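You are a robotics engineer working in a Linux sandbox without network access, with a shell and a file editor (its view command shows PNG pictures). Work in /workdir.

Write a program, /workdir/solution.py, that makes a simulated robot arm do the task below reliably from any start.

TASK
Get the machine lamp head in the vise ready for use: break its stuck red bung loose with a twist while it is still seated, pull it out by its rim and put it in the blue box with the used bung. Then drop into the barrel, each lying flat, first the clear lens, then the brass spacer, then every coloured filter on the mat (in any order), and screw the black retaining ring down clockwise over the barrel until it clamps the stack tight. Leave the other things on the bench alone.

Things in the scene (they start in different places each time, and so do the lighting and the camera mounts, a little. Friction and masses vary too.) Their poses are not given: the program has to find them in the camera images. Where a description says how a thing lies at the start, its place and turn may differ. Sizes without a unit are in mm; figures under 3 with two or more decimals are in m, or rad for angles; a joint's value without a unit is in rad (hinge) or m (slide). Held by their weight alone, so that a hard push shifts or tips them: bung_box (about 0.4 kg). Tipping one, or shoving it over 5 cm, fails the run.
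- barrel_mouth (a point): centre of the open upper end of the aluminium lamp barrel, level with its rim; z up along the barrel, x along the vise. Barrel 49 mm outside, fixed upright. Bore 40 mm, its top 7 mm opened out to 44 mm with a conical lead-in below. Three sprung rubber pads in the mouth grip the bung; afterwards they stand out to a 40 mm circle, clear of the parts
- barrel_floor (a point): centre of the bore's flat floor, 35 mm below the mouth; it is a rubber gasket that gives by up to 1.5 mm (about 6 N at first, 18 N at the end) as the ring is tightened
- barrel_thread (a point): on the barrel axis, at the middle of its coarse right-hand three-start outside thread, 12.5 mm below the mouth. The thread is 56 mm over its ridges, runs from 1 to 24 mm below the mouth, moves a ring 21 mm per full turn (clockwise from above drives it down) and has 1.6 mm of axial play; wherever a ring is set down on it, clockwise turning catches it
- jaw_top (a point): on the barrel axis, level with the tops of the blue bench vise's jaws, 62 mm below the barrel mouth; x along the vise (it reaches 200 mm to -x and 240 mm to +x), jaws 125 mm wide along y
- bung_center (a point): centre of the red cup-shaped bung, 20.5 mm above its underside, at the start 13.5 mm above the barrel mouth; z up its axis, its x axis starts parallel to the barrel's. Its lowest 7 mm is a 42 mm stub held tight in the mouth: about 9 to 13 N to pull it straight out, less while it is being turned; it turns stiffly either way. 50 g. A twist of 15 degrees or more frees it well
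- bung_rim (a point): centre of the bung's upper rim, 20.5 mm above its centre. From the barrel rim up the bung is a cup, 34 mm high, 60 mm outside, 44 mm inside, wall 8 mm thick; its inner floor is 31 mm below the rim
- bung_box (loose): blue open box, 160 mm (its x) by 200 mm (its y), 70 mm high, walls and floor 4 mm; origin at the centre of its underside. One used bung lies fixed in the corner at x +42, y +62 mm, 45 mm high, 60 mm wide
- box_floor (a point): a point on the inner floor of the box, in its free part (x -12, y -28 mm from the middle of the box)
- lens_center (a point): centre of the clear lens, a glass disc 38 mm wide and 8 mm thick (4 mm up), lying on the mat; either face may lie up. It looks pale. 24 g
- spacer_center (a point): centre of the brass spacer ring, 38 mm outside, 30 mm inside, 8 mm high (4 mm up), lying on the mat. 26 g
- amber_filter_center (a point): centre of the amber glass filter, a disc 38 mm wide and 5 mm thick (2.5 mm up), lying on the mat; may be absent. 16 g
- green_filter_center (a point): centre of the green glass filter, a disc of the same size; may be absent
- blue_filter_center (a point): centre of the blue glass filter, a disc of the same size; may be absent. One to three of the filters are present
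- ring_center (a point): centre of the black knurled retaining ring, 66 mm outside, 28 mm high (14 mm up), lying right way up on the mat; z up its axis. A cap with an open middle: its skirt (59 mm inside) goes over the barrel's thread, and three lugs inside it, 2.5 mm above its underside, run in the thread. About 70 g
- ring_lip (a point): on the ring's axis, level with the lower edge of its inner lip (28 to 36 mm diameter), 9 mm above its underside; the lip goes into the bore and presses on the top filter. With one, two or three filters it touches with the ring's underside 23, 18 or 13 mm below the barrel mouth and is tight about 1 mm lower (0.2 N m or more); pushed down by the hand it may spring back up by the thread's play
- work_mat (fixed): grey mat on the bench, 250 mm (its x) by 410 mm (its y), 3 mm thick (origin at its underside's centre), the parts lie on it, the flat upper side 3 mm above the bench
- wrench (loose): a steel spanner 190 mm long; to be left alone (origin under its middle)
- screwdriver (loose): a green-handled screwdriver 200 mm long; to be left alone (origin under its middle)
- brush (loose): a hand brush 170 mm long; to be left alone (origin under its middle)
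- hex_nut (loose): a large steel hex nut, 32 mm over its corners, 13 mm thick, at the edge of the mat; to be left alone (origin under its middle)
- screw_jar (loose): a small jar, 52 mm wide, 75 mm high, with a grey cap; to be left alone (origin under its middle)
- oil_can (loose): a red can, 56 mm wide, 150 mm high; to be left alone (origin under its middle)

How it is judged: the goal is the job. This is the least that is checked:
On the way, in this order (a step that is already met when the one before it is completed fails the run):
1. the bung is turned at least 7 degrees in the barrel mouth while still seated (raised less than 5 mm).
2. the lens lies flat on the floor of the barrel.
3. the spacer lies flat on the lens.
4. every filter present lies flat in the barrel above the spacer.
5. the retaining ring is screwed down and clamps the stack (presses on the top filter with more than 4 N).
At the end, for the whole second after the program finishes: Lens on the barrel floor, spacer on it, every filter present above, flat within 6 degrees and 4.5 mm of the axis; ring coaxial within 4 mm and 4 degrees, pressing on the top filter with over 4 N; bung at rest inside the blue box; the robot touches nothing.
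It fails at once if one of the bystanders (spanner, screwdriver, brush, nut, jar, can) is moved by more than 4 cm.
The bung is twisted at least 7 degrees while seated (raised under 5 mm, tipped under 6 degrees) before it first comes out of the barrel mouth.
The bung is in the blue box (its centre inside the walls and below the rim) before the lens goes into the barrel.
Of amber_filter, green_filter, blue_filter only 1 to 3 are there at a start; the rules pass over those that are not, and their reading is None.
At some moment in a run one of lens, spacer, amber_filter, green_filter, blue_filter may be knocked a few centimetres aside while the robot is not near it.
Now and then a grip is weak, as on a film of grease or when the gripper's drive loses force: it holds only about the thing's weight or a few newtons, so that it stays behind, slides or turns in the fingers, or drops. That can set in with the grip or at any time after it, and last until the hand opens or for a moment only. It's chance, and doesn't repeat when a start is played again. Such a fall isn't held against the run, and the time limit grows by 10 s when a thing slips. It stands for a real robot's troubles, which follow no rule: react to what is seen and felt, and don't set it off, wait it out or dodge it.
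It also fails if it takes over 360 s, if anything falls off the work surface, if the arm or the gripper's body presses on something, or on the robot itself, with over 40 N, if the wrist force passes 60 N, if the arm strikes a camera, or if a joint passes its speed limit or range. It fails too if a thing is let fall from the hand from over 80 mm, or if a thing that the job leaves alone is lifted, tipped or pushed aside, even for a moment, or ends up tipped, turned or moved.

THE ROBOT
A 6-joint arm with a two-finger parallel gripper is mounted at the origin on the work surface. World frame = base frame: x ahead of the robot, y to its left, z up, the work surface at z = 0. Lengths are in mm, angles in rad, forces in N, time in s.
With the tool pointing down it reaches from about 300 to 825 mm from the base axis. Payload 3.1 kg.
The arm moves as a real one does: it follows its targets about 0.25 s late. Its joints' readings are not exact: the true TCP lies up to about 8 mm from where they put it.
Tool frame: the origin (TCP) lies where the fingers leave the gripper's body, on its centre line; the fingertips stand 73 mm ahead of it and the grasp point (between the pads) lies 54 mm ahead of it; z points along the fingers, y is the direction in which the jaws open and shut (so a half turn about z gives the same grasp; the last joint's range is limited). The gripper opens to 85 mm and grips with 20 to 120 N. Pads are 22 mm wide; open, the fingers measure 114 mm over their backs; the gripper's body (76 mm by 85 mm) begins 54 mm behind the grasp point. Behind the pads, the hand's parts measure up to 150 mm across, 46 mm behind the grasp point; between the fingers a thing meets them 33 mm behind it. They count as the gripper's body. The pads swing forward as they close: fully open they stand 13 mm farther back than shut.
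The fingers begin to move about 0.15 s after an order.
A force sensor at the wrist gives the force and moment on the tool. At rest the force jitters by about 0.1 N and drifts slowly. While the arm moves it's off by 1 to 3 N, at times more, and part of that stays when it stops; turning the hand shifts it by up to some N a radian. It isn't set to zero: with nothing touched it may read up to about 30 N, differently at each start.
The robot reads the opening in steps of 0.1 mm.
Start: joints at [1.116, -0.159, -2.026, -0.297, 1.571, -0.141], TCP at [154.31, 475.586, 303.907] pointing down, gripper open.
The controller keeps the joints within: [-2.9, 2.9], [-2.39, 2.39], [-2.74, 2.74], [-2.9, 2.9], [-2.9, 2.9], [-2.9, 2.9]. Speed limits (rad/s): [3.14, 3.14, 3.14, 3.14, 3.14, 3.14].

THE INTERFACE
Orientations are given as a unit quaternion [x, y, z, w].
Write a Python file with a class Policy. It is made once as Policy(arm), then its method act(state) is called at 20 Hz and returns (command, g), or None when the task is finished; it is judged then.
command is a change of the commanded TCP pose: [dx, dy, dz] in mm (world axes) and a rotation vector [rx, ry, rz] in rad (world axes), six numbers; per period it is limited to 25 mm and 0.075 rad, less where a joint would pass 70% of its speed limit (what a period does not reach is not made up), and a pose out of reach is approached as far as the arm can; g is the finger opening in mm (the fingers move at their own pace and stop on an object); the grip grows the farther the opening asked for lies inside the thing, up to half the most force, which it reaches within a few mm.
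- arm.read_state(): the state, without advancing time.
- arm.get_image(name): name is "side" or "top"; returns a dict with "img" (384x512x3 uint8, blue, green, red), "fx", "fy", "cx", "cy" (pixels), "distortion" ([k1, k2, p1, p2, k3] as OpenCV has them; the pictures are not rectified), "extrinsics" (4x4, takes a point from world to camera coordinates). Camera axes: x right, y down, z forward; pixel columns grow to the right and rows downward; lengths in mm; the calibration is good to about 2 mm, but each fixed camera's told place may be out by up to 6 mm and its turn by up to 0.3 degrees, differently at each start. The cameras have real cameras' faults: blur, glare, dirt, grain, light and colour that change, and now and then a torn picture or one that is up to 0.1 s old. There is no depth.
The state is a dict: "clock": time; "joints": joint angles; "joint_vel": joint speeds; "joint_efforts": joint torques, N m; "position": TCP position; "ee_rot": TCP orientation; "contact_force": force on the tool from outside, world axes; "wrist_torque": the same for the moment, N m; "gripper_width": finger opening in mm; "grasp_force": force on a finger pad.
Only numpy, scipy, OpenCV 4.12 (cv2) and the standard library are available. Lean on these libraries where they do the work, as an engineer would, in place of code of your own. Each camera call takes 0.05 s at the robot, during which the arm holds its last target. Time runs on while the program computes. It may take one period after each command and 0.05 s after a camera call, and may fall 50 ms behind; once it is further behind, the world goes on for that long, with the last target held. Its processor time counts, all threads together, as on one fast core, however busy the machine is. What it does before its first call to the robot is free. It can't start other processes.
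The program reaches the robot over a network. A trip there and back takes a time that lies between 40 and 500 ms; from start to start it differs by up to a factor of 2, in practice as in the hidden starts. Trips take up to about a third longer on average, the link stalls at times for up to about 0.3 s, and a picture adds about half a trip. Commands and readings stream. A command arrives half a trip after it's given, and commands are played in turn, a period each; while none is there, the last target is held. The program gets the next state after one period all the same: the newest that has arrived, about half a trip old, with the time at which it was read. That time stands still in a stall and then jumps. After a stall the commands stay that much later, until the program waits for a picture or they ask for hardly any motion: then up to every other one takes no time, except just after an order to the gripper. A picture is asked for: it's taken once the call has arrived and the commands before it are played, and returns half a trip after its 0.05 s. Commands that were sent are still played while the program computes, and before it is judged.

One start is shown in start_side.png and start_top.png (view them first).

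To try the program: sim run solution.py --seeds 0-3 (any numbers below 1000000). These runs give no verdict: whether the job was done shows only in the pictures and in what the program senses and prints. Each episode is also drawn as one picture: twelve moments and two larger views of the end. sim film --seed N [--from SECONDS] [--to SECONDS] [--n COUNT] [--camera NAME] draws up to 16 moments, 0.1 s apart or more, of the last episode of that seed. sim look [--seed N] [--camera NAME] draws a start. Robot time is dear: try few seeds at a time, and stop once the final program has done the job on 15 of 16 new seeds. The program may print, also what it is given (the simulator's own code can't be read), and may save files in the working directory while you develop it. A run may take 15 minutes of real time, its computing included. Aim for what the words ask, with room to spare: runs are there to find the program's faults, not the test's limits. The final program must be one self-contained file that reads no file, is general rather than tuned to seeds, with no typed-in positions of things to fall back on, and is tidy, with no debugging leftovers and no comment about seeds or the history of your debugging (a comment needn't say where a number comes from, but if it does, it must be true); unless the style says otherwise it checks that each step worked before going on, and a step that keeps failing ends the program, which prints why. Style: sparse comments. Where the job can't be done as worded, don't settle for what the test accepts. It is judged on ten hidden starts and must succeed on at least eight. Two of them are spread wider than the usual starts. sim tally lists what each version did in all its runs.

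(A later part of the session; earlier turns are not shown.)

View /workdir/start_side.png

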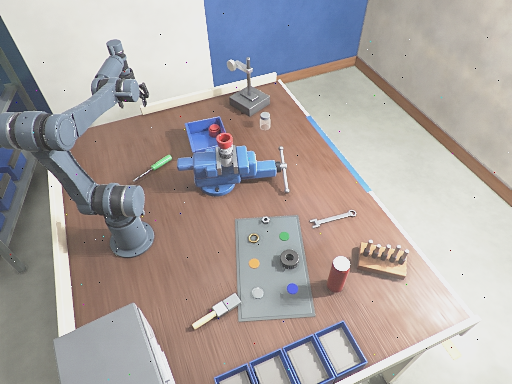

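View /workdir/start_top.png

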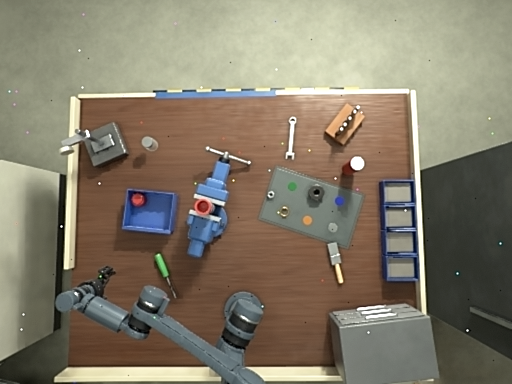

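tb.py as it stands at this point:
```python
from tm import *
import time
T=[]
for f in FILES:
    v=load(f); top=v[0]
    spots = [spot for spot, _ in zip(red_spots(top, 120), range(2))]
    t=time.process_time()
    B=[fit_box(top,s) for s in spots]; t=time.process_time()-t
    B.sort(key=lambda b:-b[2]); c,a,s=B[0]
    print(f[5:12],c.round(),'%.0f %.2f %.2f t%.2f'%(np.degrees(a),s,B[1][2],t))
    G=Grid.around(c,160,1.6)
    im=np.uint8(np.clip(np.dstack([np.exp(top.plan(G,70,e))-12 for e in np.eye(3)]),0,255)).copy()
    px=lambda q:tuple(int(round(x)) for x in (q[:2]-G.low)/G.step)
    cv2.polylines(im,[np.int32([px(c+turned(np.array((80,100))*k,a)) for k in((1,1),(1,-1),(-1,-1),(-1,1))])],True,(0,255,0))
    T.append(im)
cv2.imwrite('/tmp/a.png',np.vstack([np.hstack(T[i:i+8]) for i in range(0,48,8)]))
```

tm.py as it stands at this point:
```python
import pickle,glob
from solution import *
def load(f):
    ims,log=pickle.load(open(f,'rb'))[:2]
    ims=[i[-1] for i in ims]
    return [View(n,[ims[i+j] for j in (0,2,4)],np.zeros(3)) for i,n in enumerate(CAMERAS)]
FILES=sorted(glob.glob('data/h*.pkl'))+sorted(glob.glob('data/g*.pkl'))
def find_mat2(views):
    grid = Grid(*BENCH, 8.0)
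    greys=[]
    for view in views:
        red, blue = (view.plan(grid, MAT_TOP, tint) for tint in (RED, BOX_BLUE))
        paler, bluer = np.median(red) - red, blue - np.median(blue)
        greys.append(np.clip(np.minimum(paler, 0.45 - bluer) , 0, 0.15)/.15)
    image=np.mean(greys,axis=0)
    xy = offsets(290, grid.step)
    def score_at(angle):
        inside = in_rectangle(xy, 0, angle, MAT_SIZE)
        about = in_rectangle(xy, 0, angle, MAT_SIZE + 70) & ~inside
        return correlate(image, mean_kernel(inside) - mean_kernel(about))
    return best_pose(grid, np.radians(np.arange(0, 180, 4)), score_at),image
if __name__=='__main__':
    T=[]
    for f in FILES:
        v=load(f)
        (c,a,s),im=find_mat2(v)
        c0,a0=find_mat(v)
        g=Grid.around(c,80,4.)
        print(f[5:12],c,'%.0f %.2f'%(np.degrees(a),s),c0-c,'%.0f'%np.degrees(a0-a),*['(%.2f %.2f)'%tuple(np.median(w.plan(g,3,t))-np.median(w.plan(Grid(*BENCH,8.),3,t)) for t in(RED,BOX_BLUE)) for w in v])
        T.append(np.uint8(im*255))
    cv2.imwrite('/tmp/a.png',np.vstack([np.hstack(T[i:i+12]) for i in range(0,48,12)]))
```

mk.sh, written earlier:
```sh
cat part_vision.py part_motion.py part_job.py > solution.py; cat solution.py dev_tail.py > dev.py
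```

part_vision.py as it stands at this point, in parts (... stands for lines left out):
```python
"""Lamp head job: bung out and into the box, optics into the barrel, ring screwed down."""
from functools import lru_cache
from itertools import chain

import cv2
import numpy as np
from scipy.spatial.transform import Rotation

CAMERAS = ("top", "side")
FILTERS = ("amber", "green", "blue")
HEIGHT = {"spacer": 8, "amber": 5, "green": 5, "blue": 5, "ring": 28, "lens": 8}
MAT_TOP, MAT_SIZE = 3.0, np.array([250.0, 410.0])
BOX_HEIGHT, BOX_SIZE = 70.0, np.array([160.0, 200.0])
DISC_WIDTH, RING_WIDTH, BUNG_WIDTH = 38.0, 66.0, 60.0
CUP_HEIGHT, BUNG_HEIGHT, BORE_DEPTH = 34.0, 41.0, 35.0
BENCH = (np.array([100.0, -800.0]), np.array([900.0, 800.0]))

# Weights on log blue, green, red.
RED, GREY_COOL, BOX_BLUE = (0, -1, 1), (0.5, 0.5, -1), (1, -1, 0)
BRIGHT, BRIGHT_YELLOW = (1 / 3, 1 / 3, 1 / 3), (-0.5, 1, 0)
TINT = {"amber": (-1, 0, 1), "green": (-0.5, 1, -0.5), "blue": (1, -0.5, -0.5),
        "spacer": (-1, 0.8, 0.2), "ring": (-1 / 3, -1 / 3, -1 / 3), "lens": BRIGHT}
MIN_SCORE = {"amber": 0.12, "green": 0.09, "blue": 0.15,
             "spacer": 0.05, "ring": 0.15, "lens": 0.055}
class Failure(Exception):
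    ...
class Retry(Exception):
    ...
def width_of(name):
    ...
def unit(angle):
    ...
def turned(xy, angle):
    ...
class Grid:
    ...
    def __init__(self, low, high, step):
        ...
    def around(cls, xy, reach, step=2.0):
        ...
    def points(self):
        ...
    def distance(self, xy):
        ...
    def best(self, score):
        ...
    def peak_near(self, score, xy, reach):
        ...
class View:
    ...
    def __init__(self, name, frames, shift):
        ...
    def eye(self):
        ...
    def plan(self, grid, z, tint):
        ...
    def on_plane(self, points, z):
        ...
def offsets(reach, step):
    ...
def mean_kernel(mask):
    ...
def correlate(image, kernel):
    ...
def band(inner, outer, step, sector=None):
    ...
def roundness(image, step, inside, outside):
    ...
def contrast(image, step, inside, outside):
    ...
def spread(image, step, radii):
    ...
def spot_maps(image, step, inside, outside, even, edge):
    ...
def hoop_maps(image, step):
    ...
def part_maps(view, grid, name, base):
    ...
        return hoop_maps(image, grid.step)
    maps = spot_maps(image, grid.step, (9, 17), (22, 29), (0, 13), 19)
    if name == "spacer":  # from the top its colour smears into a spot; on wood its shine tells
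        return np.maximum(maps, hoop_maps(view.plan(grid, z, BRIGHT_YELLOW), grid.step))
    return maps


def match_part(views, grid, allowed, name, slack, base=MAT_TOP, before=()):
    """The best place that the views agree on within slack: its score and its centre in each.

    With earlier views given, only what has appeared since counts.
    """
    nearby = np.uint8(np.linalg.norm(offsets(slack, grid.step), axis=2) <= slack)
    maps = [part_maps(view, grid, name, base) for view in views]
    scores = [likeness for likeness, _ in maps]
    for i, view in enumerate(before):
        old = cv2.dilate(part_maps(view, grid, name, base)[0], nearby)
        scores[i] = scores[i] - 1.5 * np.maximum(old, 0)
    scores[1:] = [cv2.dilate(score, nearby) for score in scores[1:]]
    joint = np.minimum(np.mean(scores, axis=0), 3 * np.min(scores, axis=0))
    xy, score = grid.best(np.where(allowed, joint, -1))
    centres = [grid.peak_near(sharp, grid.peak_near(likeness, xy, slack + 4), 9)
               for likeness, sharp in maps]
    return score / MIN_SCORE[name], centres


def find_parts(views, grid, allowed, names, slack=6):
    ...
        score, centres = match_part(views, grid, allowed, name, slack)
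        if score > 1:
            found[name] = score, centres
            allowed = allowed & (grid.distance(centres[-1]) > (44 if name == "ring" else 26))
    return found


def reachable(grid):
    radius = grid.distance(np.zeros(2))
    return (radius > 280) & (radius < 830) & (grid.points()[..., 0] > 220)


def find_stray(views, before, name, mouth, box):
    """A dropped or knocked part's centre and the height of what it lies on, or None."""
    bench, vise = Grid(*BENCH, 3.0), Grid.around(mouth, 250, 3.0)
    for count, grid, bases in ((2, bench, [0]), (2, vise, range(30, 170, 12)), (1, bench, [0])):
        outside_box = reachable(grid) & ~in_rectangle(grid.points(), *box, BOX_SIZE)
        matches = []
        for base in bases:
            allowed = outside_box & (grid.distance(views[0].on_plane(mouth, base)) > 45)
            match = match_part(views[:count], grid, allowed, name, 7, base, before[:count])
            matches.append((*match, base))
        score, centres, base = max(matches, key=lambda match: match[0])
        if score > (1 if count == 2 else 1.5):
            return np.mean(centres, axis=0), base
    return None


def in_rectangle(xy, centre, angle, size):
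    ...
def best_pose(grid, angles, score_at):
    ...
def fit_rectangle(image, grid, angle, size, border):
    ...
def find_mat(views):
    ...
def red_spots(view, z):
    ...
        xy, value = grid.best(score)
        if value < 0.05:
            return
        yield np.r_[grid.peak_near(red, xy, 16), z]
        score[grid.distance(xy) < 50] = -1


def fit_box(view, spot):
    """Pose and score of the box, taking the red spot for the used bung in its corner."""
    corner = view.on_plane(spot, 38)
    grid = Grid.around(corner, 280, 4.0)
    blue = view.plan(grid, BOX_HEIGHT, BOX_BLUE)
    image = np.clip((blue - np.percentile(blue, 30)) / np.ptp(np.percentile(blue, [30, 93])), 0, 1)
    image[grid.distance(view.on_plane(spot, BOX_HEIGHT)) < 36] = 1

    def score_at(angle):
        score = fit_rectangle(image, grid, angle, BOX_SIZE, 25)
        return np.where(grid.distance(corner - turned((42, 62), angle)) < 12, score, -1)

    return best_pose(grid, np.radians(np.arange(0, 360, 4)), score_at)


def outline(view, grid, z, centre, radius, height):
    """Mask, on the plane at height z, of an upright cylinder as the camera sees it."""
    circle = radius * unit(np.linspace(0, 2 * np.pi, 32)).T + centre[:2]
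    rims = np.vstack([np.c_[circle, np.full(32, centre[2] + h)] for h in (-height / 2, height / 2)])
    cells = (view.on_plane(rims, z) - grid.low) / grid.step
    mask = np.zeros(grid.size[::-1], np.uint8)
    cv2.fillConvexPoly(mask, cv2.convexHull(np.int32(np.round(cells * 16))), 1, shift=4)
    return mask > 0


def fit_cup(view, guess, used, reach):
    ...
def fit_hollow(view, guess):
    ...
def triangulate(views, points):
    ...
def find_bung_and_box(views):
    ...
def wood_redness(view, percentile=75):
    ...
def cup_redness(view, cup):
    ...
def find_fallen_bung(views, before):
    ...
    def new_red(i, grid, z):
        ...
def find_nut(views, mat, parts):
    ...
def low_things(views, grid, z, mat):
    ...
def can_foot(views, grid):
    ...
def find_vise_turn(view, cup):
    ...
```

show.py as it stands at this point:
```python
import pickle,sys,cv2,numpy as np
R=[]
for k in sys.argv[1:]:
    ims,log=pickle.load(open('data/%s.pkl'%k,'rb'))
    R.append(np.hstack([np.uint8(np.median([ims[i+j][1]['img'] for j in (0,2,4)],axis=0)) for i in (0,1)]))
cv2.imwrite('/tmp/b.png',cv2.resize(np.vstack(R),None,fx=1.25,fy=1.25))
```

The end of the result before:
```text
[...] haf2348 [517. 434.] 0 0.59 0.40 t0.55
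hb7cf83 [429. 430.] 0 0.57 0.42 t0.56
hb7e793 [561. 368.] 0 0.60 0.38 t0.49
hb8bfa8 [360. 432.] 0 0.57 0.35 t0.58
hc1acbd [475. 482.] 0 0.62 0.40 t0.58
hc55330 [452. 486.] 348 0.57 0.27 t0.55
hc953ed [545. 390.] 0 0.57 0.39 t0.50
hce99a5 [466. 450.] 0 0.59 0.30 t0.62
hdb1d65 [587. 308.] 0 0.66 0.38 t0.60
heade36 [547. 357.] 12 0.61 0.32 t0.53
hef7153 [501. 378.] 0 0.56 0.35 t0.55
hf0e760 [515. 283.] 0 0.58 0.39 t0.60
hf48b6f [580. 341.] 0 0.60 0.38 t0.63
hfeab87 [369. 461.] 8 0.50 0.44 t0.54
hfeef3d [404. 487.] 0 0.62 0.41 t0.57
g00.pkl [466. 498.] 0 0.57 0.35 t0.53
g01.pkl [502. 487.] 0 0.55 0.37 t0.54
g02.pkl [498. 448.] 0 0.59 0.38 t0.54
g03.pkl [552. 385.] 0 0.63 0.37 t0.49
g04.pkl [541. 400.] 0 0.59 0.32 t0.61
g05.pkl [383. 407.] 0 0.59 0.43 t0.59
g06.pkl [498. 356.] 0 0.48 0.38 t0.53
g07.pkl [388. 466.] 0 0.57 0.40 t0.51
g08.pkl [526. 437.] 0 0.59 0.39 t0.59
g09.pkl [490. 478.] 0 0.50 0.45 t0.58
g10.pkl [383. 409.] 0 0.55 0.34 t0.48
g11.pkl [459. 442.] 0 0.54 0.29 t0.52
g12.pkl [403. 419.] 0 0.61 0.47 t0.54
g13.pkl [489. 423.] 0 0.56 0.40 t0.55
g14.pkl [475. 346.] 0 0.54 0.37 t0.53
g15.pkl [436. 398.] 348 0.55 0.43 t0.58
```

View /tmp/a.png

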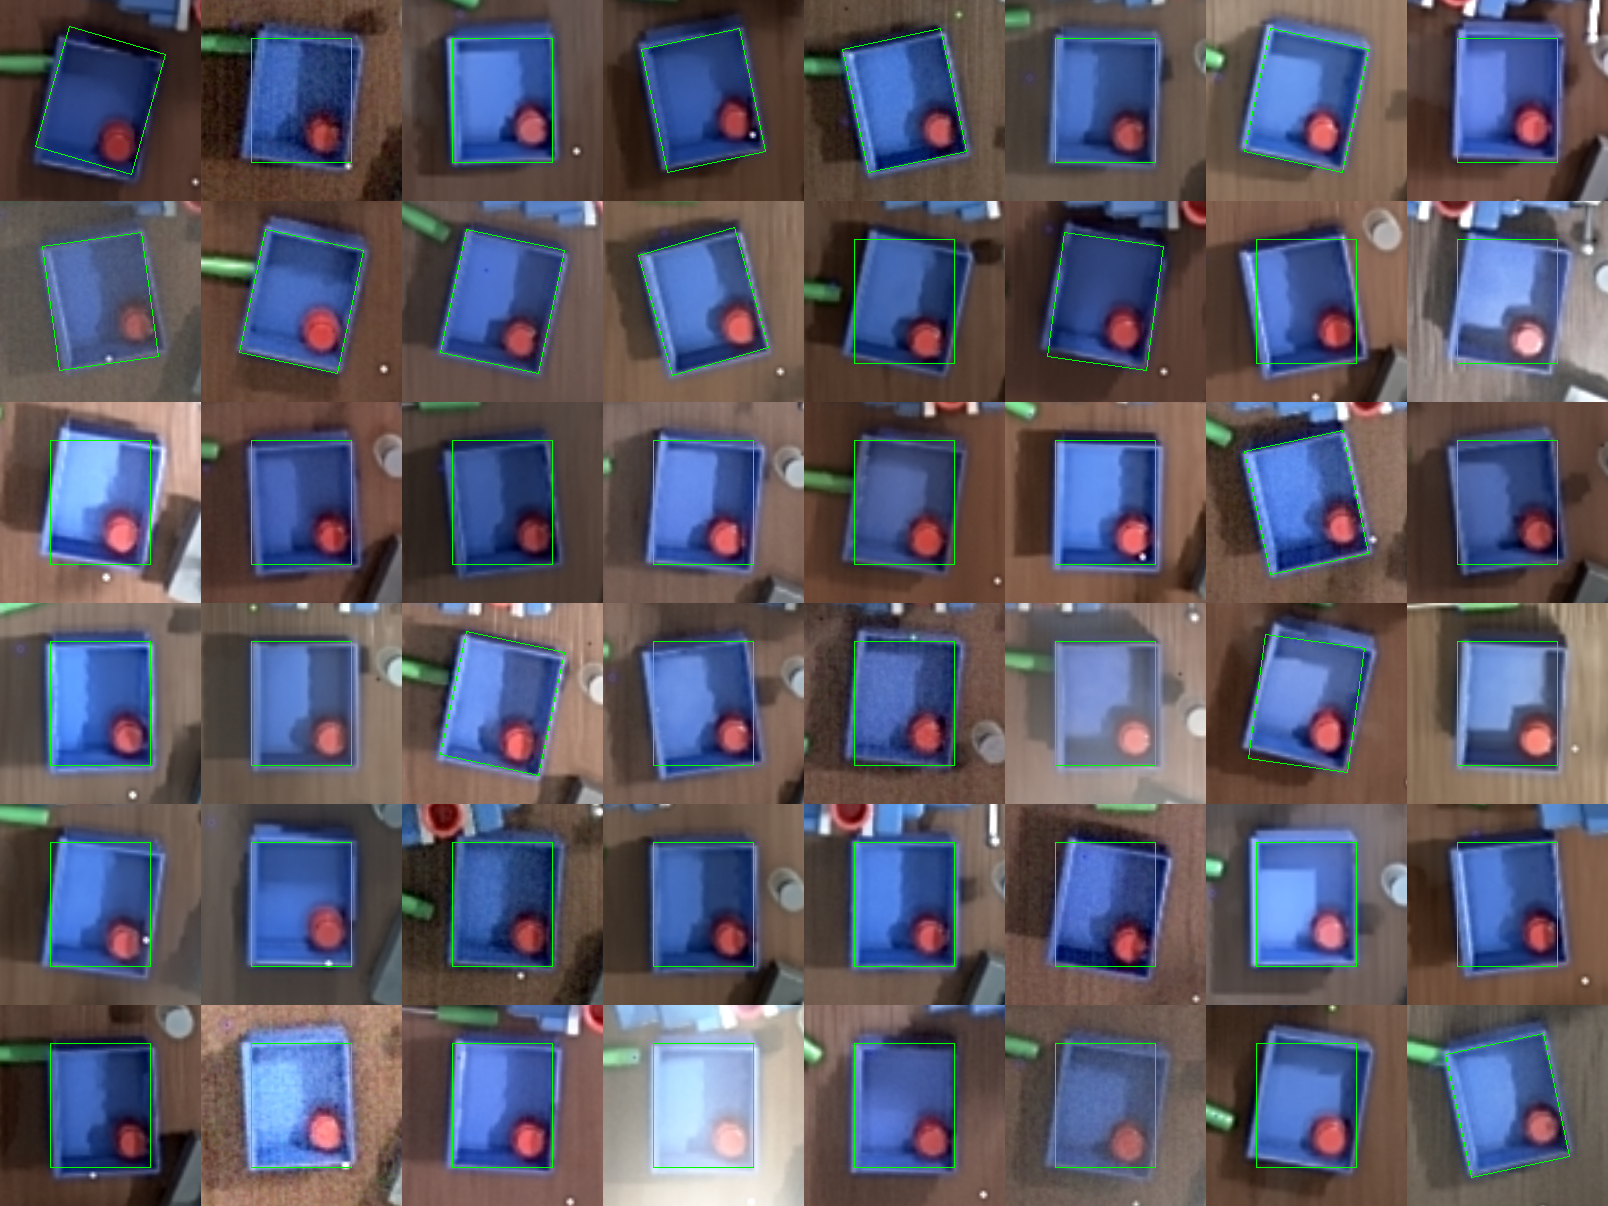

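```bash
cd /workdir && python3 - <<'E'
s=open('part_vision.py').read()
a=s.index('def fit_box(view');b=s.index('def outline')
s=s[:a]+'''def fit_box(view, spot):
    """Pose and blueness of the box, taking the red spot for the used bung in its corner."""
    corner = view.on_plane(spot, 38)
    grid = Grid.around(corner, 280, 5.0)
    blue = view.plan(grid, 38, BOX_BLUE)
    wood, full = np.percentile(blue, [30, 91])
    image = np.clip((blue - wood) / (full - wood), 0, 1)
    image[grid.distance(corner) < 36] = 1

    def score_at(angle):
        score = fit_rectangle(image, grid, angle, BOX_SIZE + (15, 25), 25)
        return np.where(grid.distance(corner - turned((42, 62), angle)) < 14, score, -1)

    centre, angle, _ = best_pose(grid, np.radians(np.arange(0, 360, 4)), score_at)
    inside = in_rectangle(grid.points(), centre, angle, BOX_SIZE) & (grid.distance(corner) > 42)
    return centre, angle, np.percentile(blue[inside], 30) - wood


'''+s[b:]
s=s.replace('BOX_HEIGHT, BOX_SIZE = 70.0, np.array([160.0, 200.0])','BOX_SIZE = np.array([160.0, 200.0])')
open('part_vision.py','w').write(s)
E
sh mk.sh; python3 tb.py
```

View /tmp/a.png

```text
h000137 [379. 451.] 12 0.74 0.20 t0.37
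h0c64ab [470. 456.] 8 0.74 0.10 t0.45
h177c0e [413. 473.] 356 0.60 0.17 t0.39
h34e317 [429. 498.] 348 0.76 0.17 t0.43
h5283d9 [441. 326.] 348 0.69 0.28 t0.41
h6ec9ee [472. 408.] 4 0.61 0.13 t0.38
h712aa5 [479. 370.] 12 0.61 0.23 t0.37
h714ff4 [528. 420.] 0 0.64 0.30 t0.42
h7531f9 [469. 487.] 348 0.41 0.12 t0.42
h830658 [423. 470.] 12 0.71 0.18 t0.43
h8c17a8 [394. 415.] 12 0.58 0.08 t0.37
h957119 [420. 471.] 348 0.61 0.18 t0.37
h9867ec [471. 357.] 12 0.71 0.31 t0.40
h9be976 [437. 458.] 8 0.67 0.19 t0.40
ha0796e [522. 428.] 348 0.66 0.24 t0.40
ha21f2d [570. 367.] 8 0.37 0.20 t0.40
ha908e0 [525. 481.] 8 0.38 0.19 t0.40
haf2348 [519. 448.] 356 0.68 0.28 t0.36
hb7cf83 [426. 444.] 352 0.64 0.27 t0.40
hb7e793 [566. 376.] 4 0.57 0.24 t0.44
hb8bfa8 [356. 440.] 8 0.64 0.19 t0.41
hc1acbd [478. 495.] 0 0.65 0.27 t0.47
hc55330 [448. 494.] 348 0.61 0.39 t0.36
hc953ed [542. 401.] 352 0.63 0.28 t0.38
hce99a5 [465. 459.] 0 0.57 0.19 t0.45
hdb1d65 [590. 317.] 0 0.50 0.05 t0.41
heade36 [545. 369.] 12 0.58 0.23 t0.42
hef7153 [498. 388.] 352 0.57 0.23 t0.37
hf0e760 [515. 284.] 4 0.62 0.05 t0.44
hf48b6f [583. 350.] 0 0.29 0.17 t0.42
hfeab87 [370. 457.] 12 0.60 0.13 t0.47
hfeef3d [408. 497.] 0 0.47 0.10 t0.37
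g00.pkl [467. 510.] 8 0.63 0.22 t0.37
g01.pkl [501. 484.] 0 0.59 0.07 t0.45
g02.pkl [501. 453.] 0 0.69 0.25 t0.39
g03.pkl [555. 394.] 0 0.67 0.15 t0.49
g04.pkl [540. 410.] 0 0.65 0.51 t0.39
g05.pkl [384. 419.] 8 0.65 0.25 t0.37
g06.pkl [493. 358.] 0 0.43 0.25 t0.41
g07.pkl [385. 476.] 352 0.72 0.30 t0.39
g08.pkl [528. 450.] 0 0.72 0.32 t0.40
g09.pkl [490. 480.] 0 0.45 0.21 t0.39
g10.pkl [382. 417.] 4 0.58 0.12 t0.42
g11.pkl [458. 456.] 0 0.18 0.11 t0.40
g12.pkl [402. 433.] 0 0.61 0.16 t0.40
g13.pkl [490. 435.] 8 0.44 0.15 t0.41
g14.pkl [480. 346.] 12 0.67 0.17 t0.42
g15.pkl [432. 397.] 348 0.54 0.07 t0.41
```

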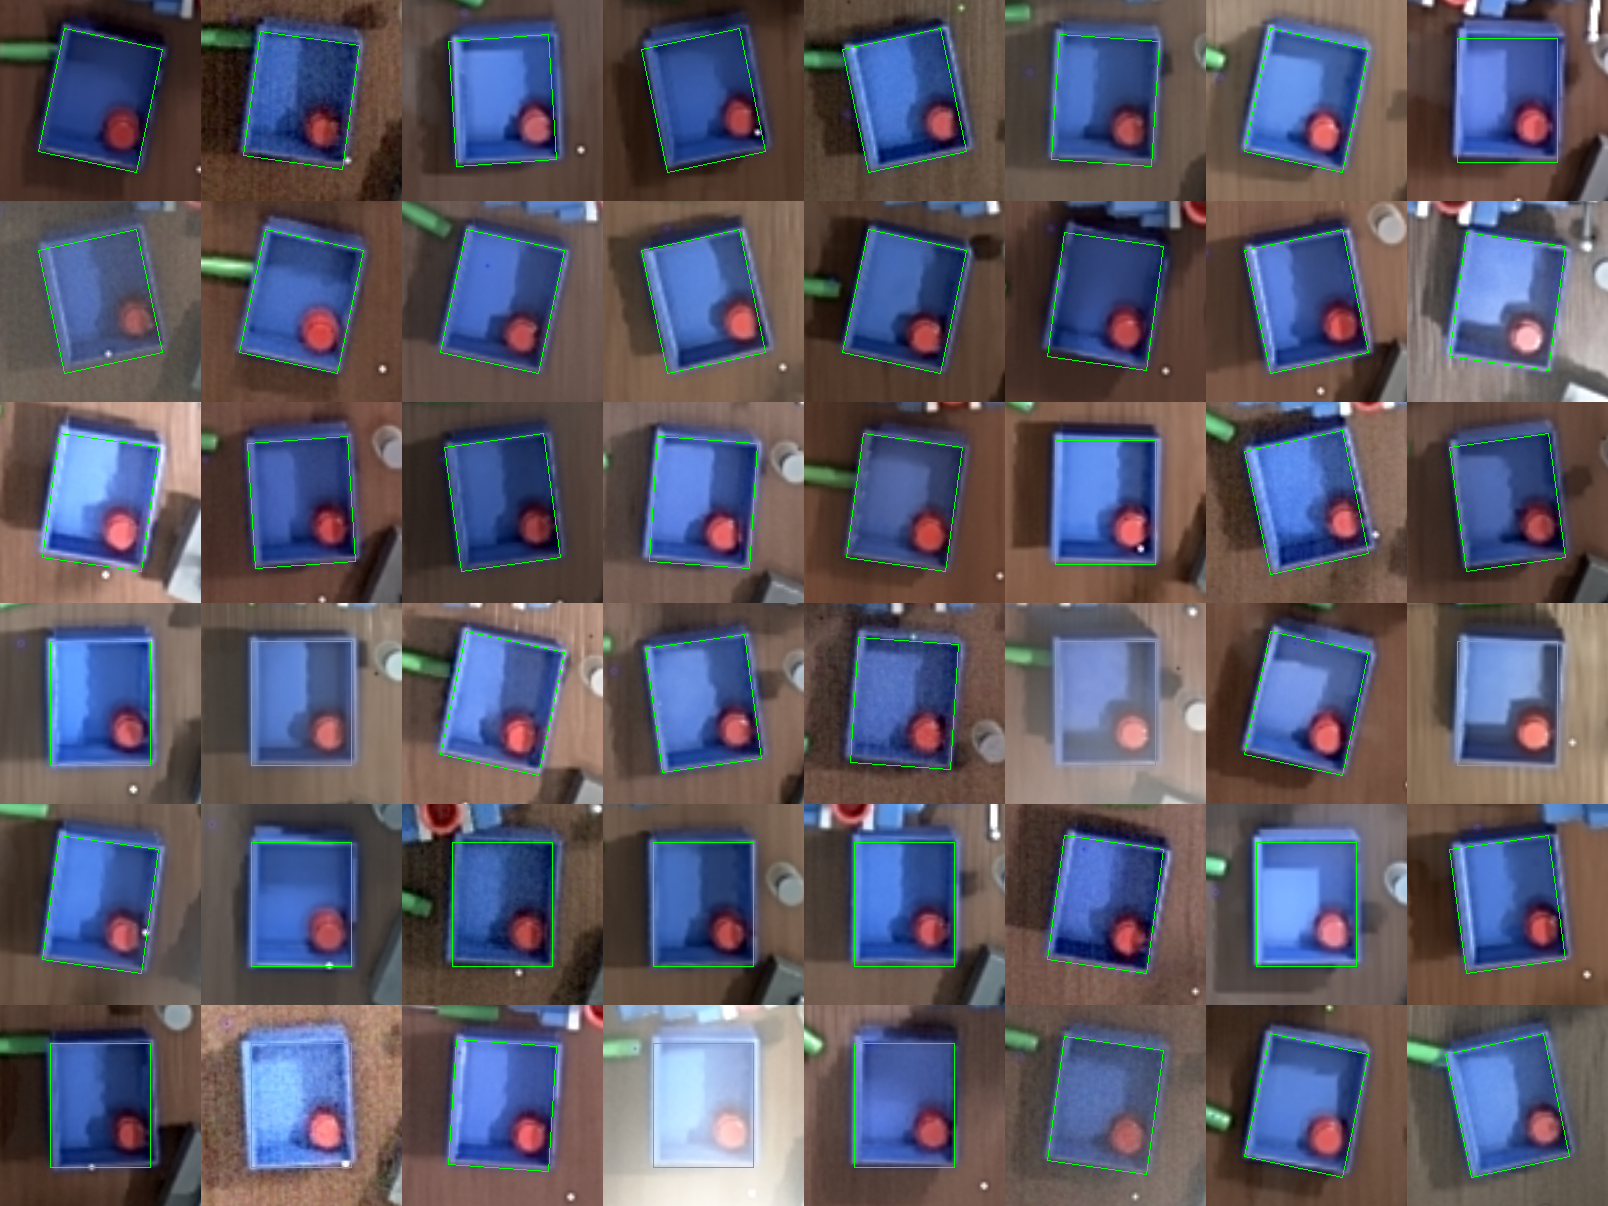

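```bash
cd /workdir && python3 - <<'E'
s=open('part_vision.py').read()
s=s.replace("centre, angle, _ = best_pose(grid, np.radians(np.arange(0, 360, 4))","centre, angle, fit = best_pose(grid, np.radians(np.arange(0, 360, 4))")
s=s.replace("return centre, angle, np.percentile(blue[inside], 30) - wood","return centre, angle, fit * (np.percentile(blue[inside], 30) - wood)")
s=s.replace("Pose and blueness of the box","Pose and score of the box")
open('part_vision.py','w').write(s)
E
sh mk.sh; python3 tb.py | awk '{print $(NF-2)/$(NF-1)}' | sort -n | head -4
cat > tl.py <<'E'
from tm import *
T=[]
for k in ('ha21f2d','hfeef3d','hdb1d65'):
    v=load('data/%s.pkl'%k); mat=find_mat(v)
    g=Grid.around(mat[0],245); inner=in_rectangle(g.points(),*mat,MAT_SIZE-40)
    row=[]
    for w in v:
        im=np.uint8(np.clip(np.dstack([np.exp(w.plan(g,8,e))-12 for e in np.eye(3)]),0,255))
        l=part_maps(w,g,'lens',3)[0]/MIN_SCORE['lens']
        row+=[im,cv2.applyColorMap(np.uint8(np.clip(l*64+64,0,255)*inner),cv2.COLORMAP_JET)]
        s=np.where(inner,l,-9)
        for _ in range(3):
            xy,val=g.best(s);print(k,w.name,xy,'%.2f'%val); s[g.distance(xy)<25]=-9
    T.append(np.hstack(row))
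cv2.imwrite('/tmp/a.png',cv2.resize(np.vstack(T),None,fx=1.6,fy=1.6))
E
python3 tl.py
```

View /tmp/a.png

```text
2.64706
3
3.16667
3.22222
ha21f2d top [485. -51.] 4.85
ha21f2d top [ 603. -161.] 3.21
ha21f2d top [567.  13.] 1.43
ha21f2d side [605.  -1.] 2.56
ha21f2d side [535.  15.] 1.63
ha21f2d side [641.   5.] 1.39
hfeef3d top [ 533. -171.] 4.47
hfeef3d top [ 541. -297.] 2.83
hfeef3d top [ 381. -125.] 1.15
hfeef3d side [ 531. -177.] 0.66
hfeef3d side [381. -47.] 0.57
hfeef3d side [ 383. -137.] 0.55
hdb1d65 top [ 461. -287.] 3.77
hdb1d65 top [ 583. -303.] 2.32
hdb1d65 top [ 611. -415.] 0.83
hdb1d65 side [ 457. -277.] 2.19
hdb1d65 side [511. -93.] 0.88
hdb1d65 side [ 443. -105.] 0.69
```

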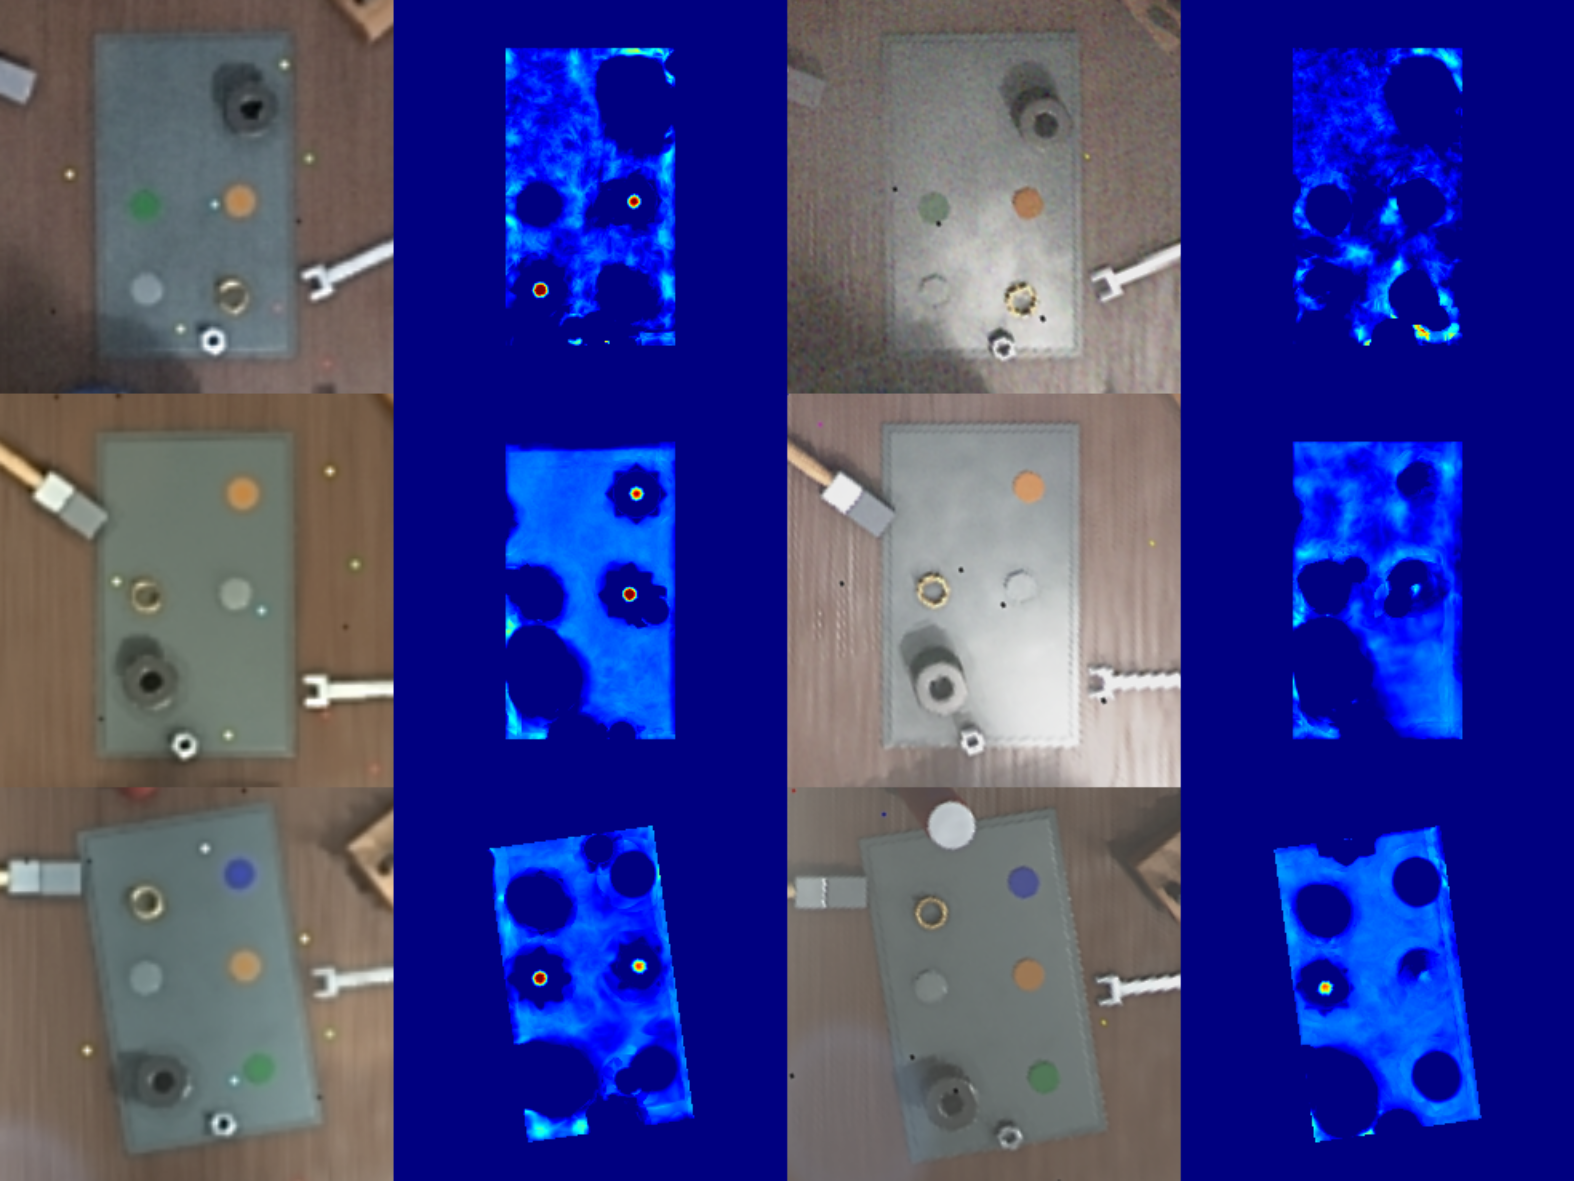

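```bash
cd /workdir && python3 - <<'E'
s=open('part_vision.py').read()
a=s.index('def match_part(');b=s.index('def reachable')
s=s[:a]+'''class Match(NamedTuple):
    """A part's score (1 is just credible), and its score and centre in each view."""
    score: float
    scores: list
    centres: list

    @property
    def centre(self):
        """From the side, where a part covers more pixels, unless a sheen hides it there."""
        return self.centres[-1 if self.scores[-1] > min(2, 0.6 * self.scores[0]) else 0]


def match_part(views, grid, allowed, name, slack, base=MAT_TOP, before=()):
    """The best place that the views agree on within slack, or that one of them is sure of.

    With earlier views given, only what has appeared since counts, and all must agree.
    """
    nearby = np.uint8(np.linalg.norm(offsets(slack, grid.step), axis=2) <= slack)
    maps = [part_maps(view, grid, name, base) for view in views]
    scores = [likeness / MIN_SCORE[name] for likeness, _ in maps]
    for i, view in enumerate(before):
        old = cv2.dilate(part_maps(view, grid, name, base)[0], nearby) / MIN_SCORE[name]
        scores[i] -= 1.5 * np.maximum(old, 0)
    alone = -1 if before else np.max(scores, axis=0) / 2
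    scores[1:] = [cv2.dilate(score, nearby) for score in scores[1:]]
    joint = np.minimum(np.mean(scores, axis=0), 3 * np.min(scores, axis=0))
    xy, score = grid.best(np.where(allowed, np.maximum(joint, alone), -1))
    centres = [grid.peak_near(sharp, grid.peak_near(likeness, xy, slack + 4), 9)
               for likeness, sharp in maps]
    return Match(score, [each[grid.distance(xy) < 3].max() for each in scores], centres)


def find_parts(views, grid, allowed, names, slack=6):
    """name -> Match, for those parts that are to be seen."""
    found = {}
    for name in (n for n in HEIGHT if n in names):
        match = match_part(views, grid, allowed, name, slack)
        if match.score > 1:
            found[name] = match
            allowed = allowed & (grid.distance(match.centre) > (44 if name == "ring" else 26))
    return found


'''+s[b:]
s=s.replace('''            matches.append((*match, base))
        score, centres, base = max(matches, key=lambda match: match[0])
        if score > (1 if count == 2 else 1.5):
            return np.mean(centres, axis=0), base
''','''            matches.append((match, base))
        match, base = max(matches, key=lambda pair: pair[0].score)
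        if match.score > (1 if count == 2 else 1.5):
            return np.mean(match.centres, axis=0), base
''')
s=s.replace("from itertools import chain\n","from itertools import chain\nfrom typing import NamedTuple\n")
open('part_vision.py','w').write(s)
E
sh mk.sh; cat > tl.py <<'E'
from tm import *
for f in FILES:
    v=load(f); mat=find_mat(v)
    g=Grid.around(mat[0],245); al=in_rectangle(g.points(),*mat,MAT_SIZE-40)
    fo=find_parts(v,g,al,['spacer',*FILTERS],30)
    gaps={n:(m.centres[0]-m.centres[1]) for n,m in fo.items()}
    gap=np.median([x for n,x in gaps.items() if n in FILTERS],axis=0)
    v[0].shift[:2]-=gap/2; v[1].shift[:2]+=gap/2
    o=[]
    for n in HEIGHT:
        m=match_part(v,g,al,n,6)
        if m.score>1:
            al=al&(g.distance(m.centre)>(44 if n=='ring' else 26))
            o.append('%s %.1f/%.1f d%.0f'%(n[:2],*m.scores,np.linalg.norm(m.centres[0]-m.centres[1])))
        else: o.append('-- %.1f       '%m.score)
    print(f[5:12],' | '.join(o),'sp gap err %.1f'%np.linalg.norm(gaps['spacer']-gap))
E
python3 tl.py
```

```text
h000137 sp 3.5/5.7 d1 | -- 0.2        | -- 0.1        | bl 3.9/4.9 d0 | ri 9.6/3.7 d1 | le 3.8/3.8 d1 sp gap err 1.5
h0c64ab sp 1.9/6.1 d2 | -- 0.2        | gr 2.5/4.5 d0 | bl 3.6/4.9 d0 | ri 9.1/6.2 d1 | le 4.4/3.6 d1 sp gap err 1.6
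h177c0e sp 1.6/5.3 d2 | am 3.0/6.4 d0 | gr 2.5/4.3 d0 | -- 0.4        | ri 7.2/6.0 d2 | le 4.6/3.5 d2 sp gap err 2.2
h34e317 sp 1.5/5.5 d1 | -- 0.2        | gr 1.6/4.7 d0 | -- 0.1        | ri 1.4/6.0 d0 | le 3.8/4.1 d0 sp gap err 1.1
h5283d9 sp 2.5/5.9 d1 | am 3.0/6.3 d0 | -- 0.1        | bl 3.9/4.8 d0 | ri 8.6/6.6 d3 | le 4.5/3.4 d2 sp gap err 1.0
h6ec9ee sp 2.1/4.5 d2 | am 2.6/4.6 d0 | gr 2.3/4.3 d1 | bl 3.4/4.5 d0 | ri 4.9/5.5 d1 | le 4.2/2.9 d1 sp gap err 2.1
h712aa5 sp 2.9/5.4 d2 | am 2.7/6.3 d1 | gr 2.6/4.4 d1 | bl 3.6/4.9 d1 | ri 8.2/4.7 d0 | le 4.4/3.4 d1 sp gap err 2.0
h714ff4 sp 1.9/5.8 d3 | am 2.7/6.3 d0 | -- 0.1        | bl 3.6/4.7 d0 | ri 9.6/6.7 d3 | le 4.1/3.6 d2 sp gap err 2.6
h7531f9 sp 1.9/5.8 d2 | -- 0.1        | gr 1.4/4.3 d1 | bl 2.0/4.6 d1 | ri 2.3/3.6 d1 | le 3.2/3.9 d1 sp gap err 1.7
h830658 sp 1.9/4.5 d1 | am 2.6/5.6 d0 | -- 0.1        | bl 3.7/4.8 d0 | ri 8.1/3.5 d2 | le 4.1/3.8 d1 sp gap err 0.8
h8c17a8 sp 1.7/5.0 d2 | am 2.8/5.7 d0 | gr 2.2/3.7 d1 | -- 0.2        | ri 5.0/3.9 d3 | le 4.5/2.0 d1 sp gap err 1.7
h957119 sp 1.1/5.2 d1 | am 2.9/5.8 d1 | gr 2.5/4.0 d1 | bl 3.3/4.4 d0 | ri 4.4/3.8 d2 | le 4.7/2.6 d0 sp gap err 0.8
h9867ec sp 1.3/5.2 d2 | am 2.8/6.2 d1 | gr 2.7/4.4 d0 | bl 3.9/4.5 d0 | ri 6.7/5.3 d3 | le 5.0/3.4 d1 sp gap err 1.4
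h9be976 sp 2.3/6.1 d2 | -- 0.2        | -- 0.1        | bl 3.7/5.1 d0 | ri 6.9/6.3 d1 | le 4.6/2.0 d1 sp gap err 2.5
ha0796e sp 2.3/5.5 d1 | am 2.7/6.2 d0 | gr 2.5/4.3 d1 | bl 3.6/4.8 d1 | ri 8.8/4.6 d2 | le 4.8/3.5 d2 sp gap err 1.2
ha21f2d sp 1.7/3.9 d3 | am 2.8/4.1 d0 | gr 2.3/0.8 d0 | -- 0.2        | ri 5.0/2.8 d2 | le 4.9/-0.5 d2 sp gap err 2.7
ha908e0 sp 1.6/5.5 d0 | am 2.5/6.0 d1 | gr 2.3/4.3 d0 | bl 2.8/4.7 d2 | ri 5.8/6.6 d2 | le 4.3/2.4 d1 sp gap err 0.5
haf2348 sp 3.1/5.0 d2 | am 2.1/6.0 d0 | -- 0.1        | -- 0.1        | ri 9.2/4.4 d2 | le 5.0/3.4 d2 sp gap err 2.5
hb7cf83 sp 2.1/6.0 d0 | am 3.0/6.2 d0 | gr 2.6/3.6 d0 | bl 4.1/4.8 d1 | ri 8.3/5.3 d1 | le 4.7/3.6 d1 sp gap err 0.4
hb7e793 sp 2.1/3.9 d2 | am 2.8/4.6 d0 | gr 2.4/2.7 d0 | bl 3.6/3.5 d1 | ri 7.9/1.4 d1 | le 3.9/2.3 d2 sp gap err 2.1
hb8bfa8 sp 2.3/5.4 d1 | am 2.3/5.4 d0 | gr 2.3/4.3 d1 | bl 2.7/4.2 d1 | ri 4.3/4.9 d3 | le 3.6/3.7 d0 sp gap err 1.0
hc1acbd sp 3.1/5.8 d2 | am 2.7/6.2 d0 | -- 0.1        | -- 0.3        | ri 7.6/6.4 d2 | le 4.7/2.5 d1 sp gap err 1.8
hc55330 sp 2.3/6.0 d1 | am 2.8/6.3 d1 | gr 2.4/4.4 d1 | bl 3.5/4.9 d0 | ri 7.0/7.4 d2 | le 4.3/3.0 d1 sp gap err 1.5
hc953ed sp 2.5/4.2 d2 | -- 0.1        | gr 2.5/3.9 d1 | bl 3.8/4.4 d1 | ri 9.0/4.1 d2 | le 4.5/3.3 d1 sp gap err 1.8
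hce99a5 sp 1.7/5.5 d2 | am 2.9/6.1 d0 | -- 0.1        | bl 3.8/4.6 d0 | ri 8.5/5.9 d3 | le 4.2/3.5 d2 sp gap err 2.4
hdb1d65 sp 3.6/3.9 d2 | am 2.3/4.3 d0 | gr 1.7/2.6 d0 | bl 2.4/3.0 d0 | ri 3.0/1.2 d4 | le 3.8/2.2 d1 sp gap err 2.2
heade36 sp 1.6/5.8 d2 | -- 0.1        | -- 0.1        | bl 3.4/4.5 d0 | ri 5.3/3.4 d0 | le 4.5/3.0 d1 sp gap err 1.6
hef7153 sp 2.0/5.2 d3 | am 2.8/6.2 d0 | -- 0.0        | -- 0.1        | ri 7.2/4.1 d1 | le 4.5/3.3 d1 sp gap err 2.7
hf0e760 sp 2.5/5.5 d4 | am 2.5/6.2 d0 | -- 0.1        | -- 0.1        | ri 6.4/6.6 d4 | le 4.1/3.6 d2 sp gap err 3.7
hf48b6f sp 1.0/6.3 d3 | am 2.2/5.7 d1 | gr 1.8/4.1 d1 | bl 2.4/4.4 d0 | ri 2.4/6.1 d2 | le 3.6/1.9 d3 sp gap err 2.7
hfeab87 sp 2.7/5.5 d2 | am 2.7/6.0 d0 | -- 0.1        | bl 3.7/4.6 d0 | ri 10.5/5.3 d2 | le 4.5/3.4 d3 sp gap err 2.1
hfeef3d sp 1.3/4.0 d2 | am 2.6/5.0 d0 | -- 0.1        | -- 0.2        | ri 5.3/4.2 d1 | le 4.5/0.6 d3 sp gap err 2.2
g00.pkl sp 2.4/5.0 d3 | -- 0.2        | -- 0.1        | bl 3.3/4.7 d0 | ri 2.8/6.8 d2 | le 1.8/3.9 d0 sp gap err 2.5
g01.pkl sp 1.1/4.8 d2 | -- 0.2        | gr 2.4/4.3 d0 | -- 0.1        | ri 5.7/4.2 d1 | le 3.6/3.7 d1 sp gap err 2.2
g02.pkl sp 3.9/6.0 d2 | am 2.7/6.3 d0 | gr 2.7/4.7 d1 | bl 3.7/5.1 d0 | ri 7.5/5.4 d2 | le 4.8/3.9 d1 sp gap err 1.7
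g03.pkl sp 2.6/5.3 d3 | am 2.8/5.9 d0 | -- 0.1        | -- 0.1        | ri 9.5/5.4 d1 | le 4.6/3.3 d1 sp gap err 3.2
g04.pkl sp 2.1/5.4 d2 | -- 0.3        | gr 2.5/4.3 d1 | bl 3.8/4.6 d1 | ri 5.9/6.5 d1 | le 4.3/3.3 d3 sp gap err 1.7
g05.pkl sp 1.2/5.3 d3 | -- 0.2        | -- 0.1        | bl 3.8/4.2 d0 | ri 7.1/4.3 d0 | le 4.7/2.6 d1 sp gap err 2.7
g06.pkl sp 2.7/4.4 d1 | am 2.8/4.3 d1 | -- 0.1        | bl 3.2/4.3 d0 | ri 5.5/5.9 d1 | le 3.8/2.5 d1 sp gap err 1.0
g07.pkl sp 2.4/3.8 d1 | am 2.8/5.5 d0 | gr 2.6/4.3 d0 | bl 3.8/4.7 d0 | ri 9.6/6.6 d1 | le 4.7/2.7 d2 sp gap err 0.8
g08.pkl sp 1.9/4.8 d2 | am 3.0/5.7 d0 | -- 0.3        | bl 3.9/4.4 d0 | ri 6.4/5.4 d3 | le 4.3/3.3 d1 sp gap err 2.4
g09.pkl sp 1.0/5.1 d2 | -- 0.3        | -- 0.1        | bl 2.5/4.6 d0 | ri 4.9/4.2 d0 | le 2.3/3.4 d2 sp gap err 2.5
g10.pkl sp 3.2/5.4 d2 | -- 0.2        | -- 0.1        | bl 3.6/4.0 d0 | ri 8.0/2.6 d2 | le 4.4/3.0 d1 sp gap err 1.9
g11.pkl sp 1.0/4.9 d4 | am 0.8/5.8 d0 | -- 0.1        | -- 0.1        | ri 1.9/3.7 d3 | le 1.8/3.2 d4 sp gap err 4.2
g12.pkl sp 2.9/5.8 d2 | am 2.6/6.3 d1 | -- 0.1        | bl 3.6/4.8 d1 | ri 8.4/3.7 d1 | le 4.2/3.6 d1 sp gap err 1.8
g13.pkl sp 3.7/6.1 d1 | am 2.5/6.3 d1 | gr 2.1/4.5 d0 | bl 2.3/5.0 d0 | ri 3.1/4.8 d2 | le 4.2/3.9 d1 sp gap err 1.4
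g14.pkl sp 2.2/5.5 d1 | am 2.6/6.5 d0 | gr 2.3/4.5 d1 | bl 3.3/5.1 d0 | ri 3.8/5.9 d1 | le 3.7/3.5 d1 sp gap err 1.2
g15.pkl sp 2.8/5.6 d2 | am 2.7/6.0 d0 | gr 2.2/4.0 d0 | bl 2.0/4.6 d1 | ri 7.3/4.3 d3 | le 4.4/3.2 d0 sp gap err 1.8
```

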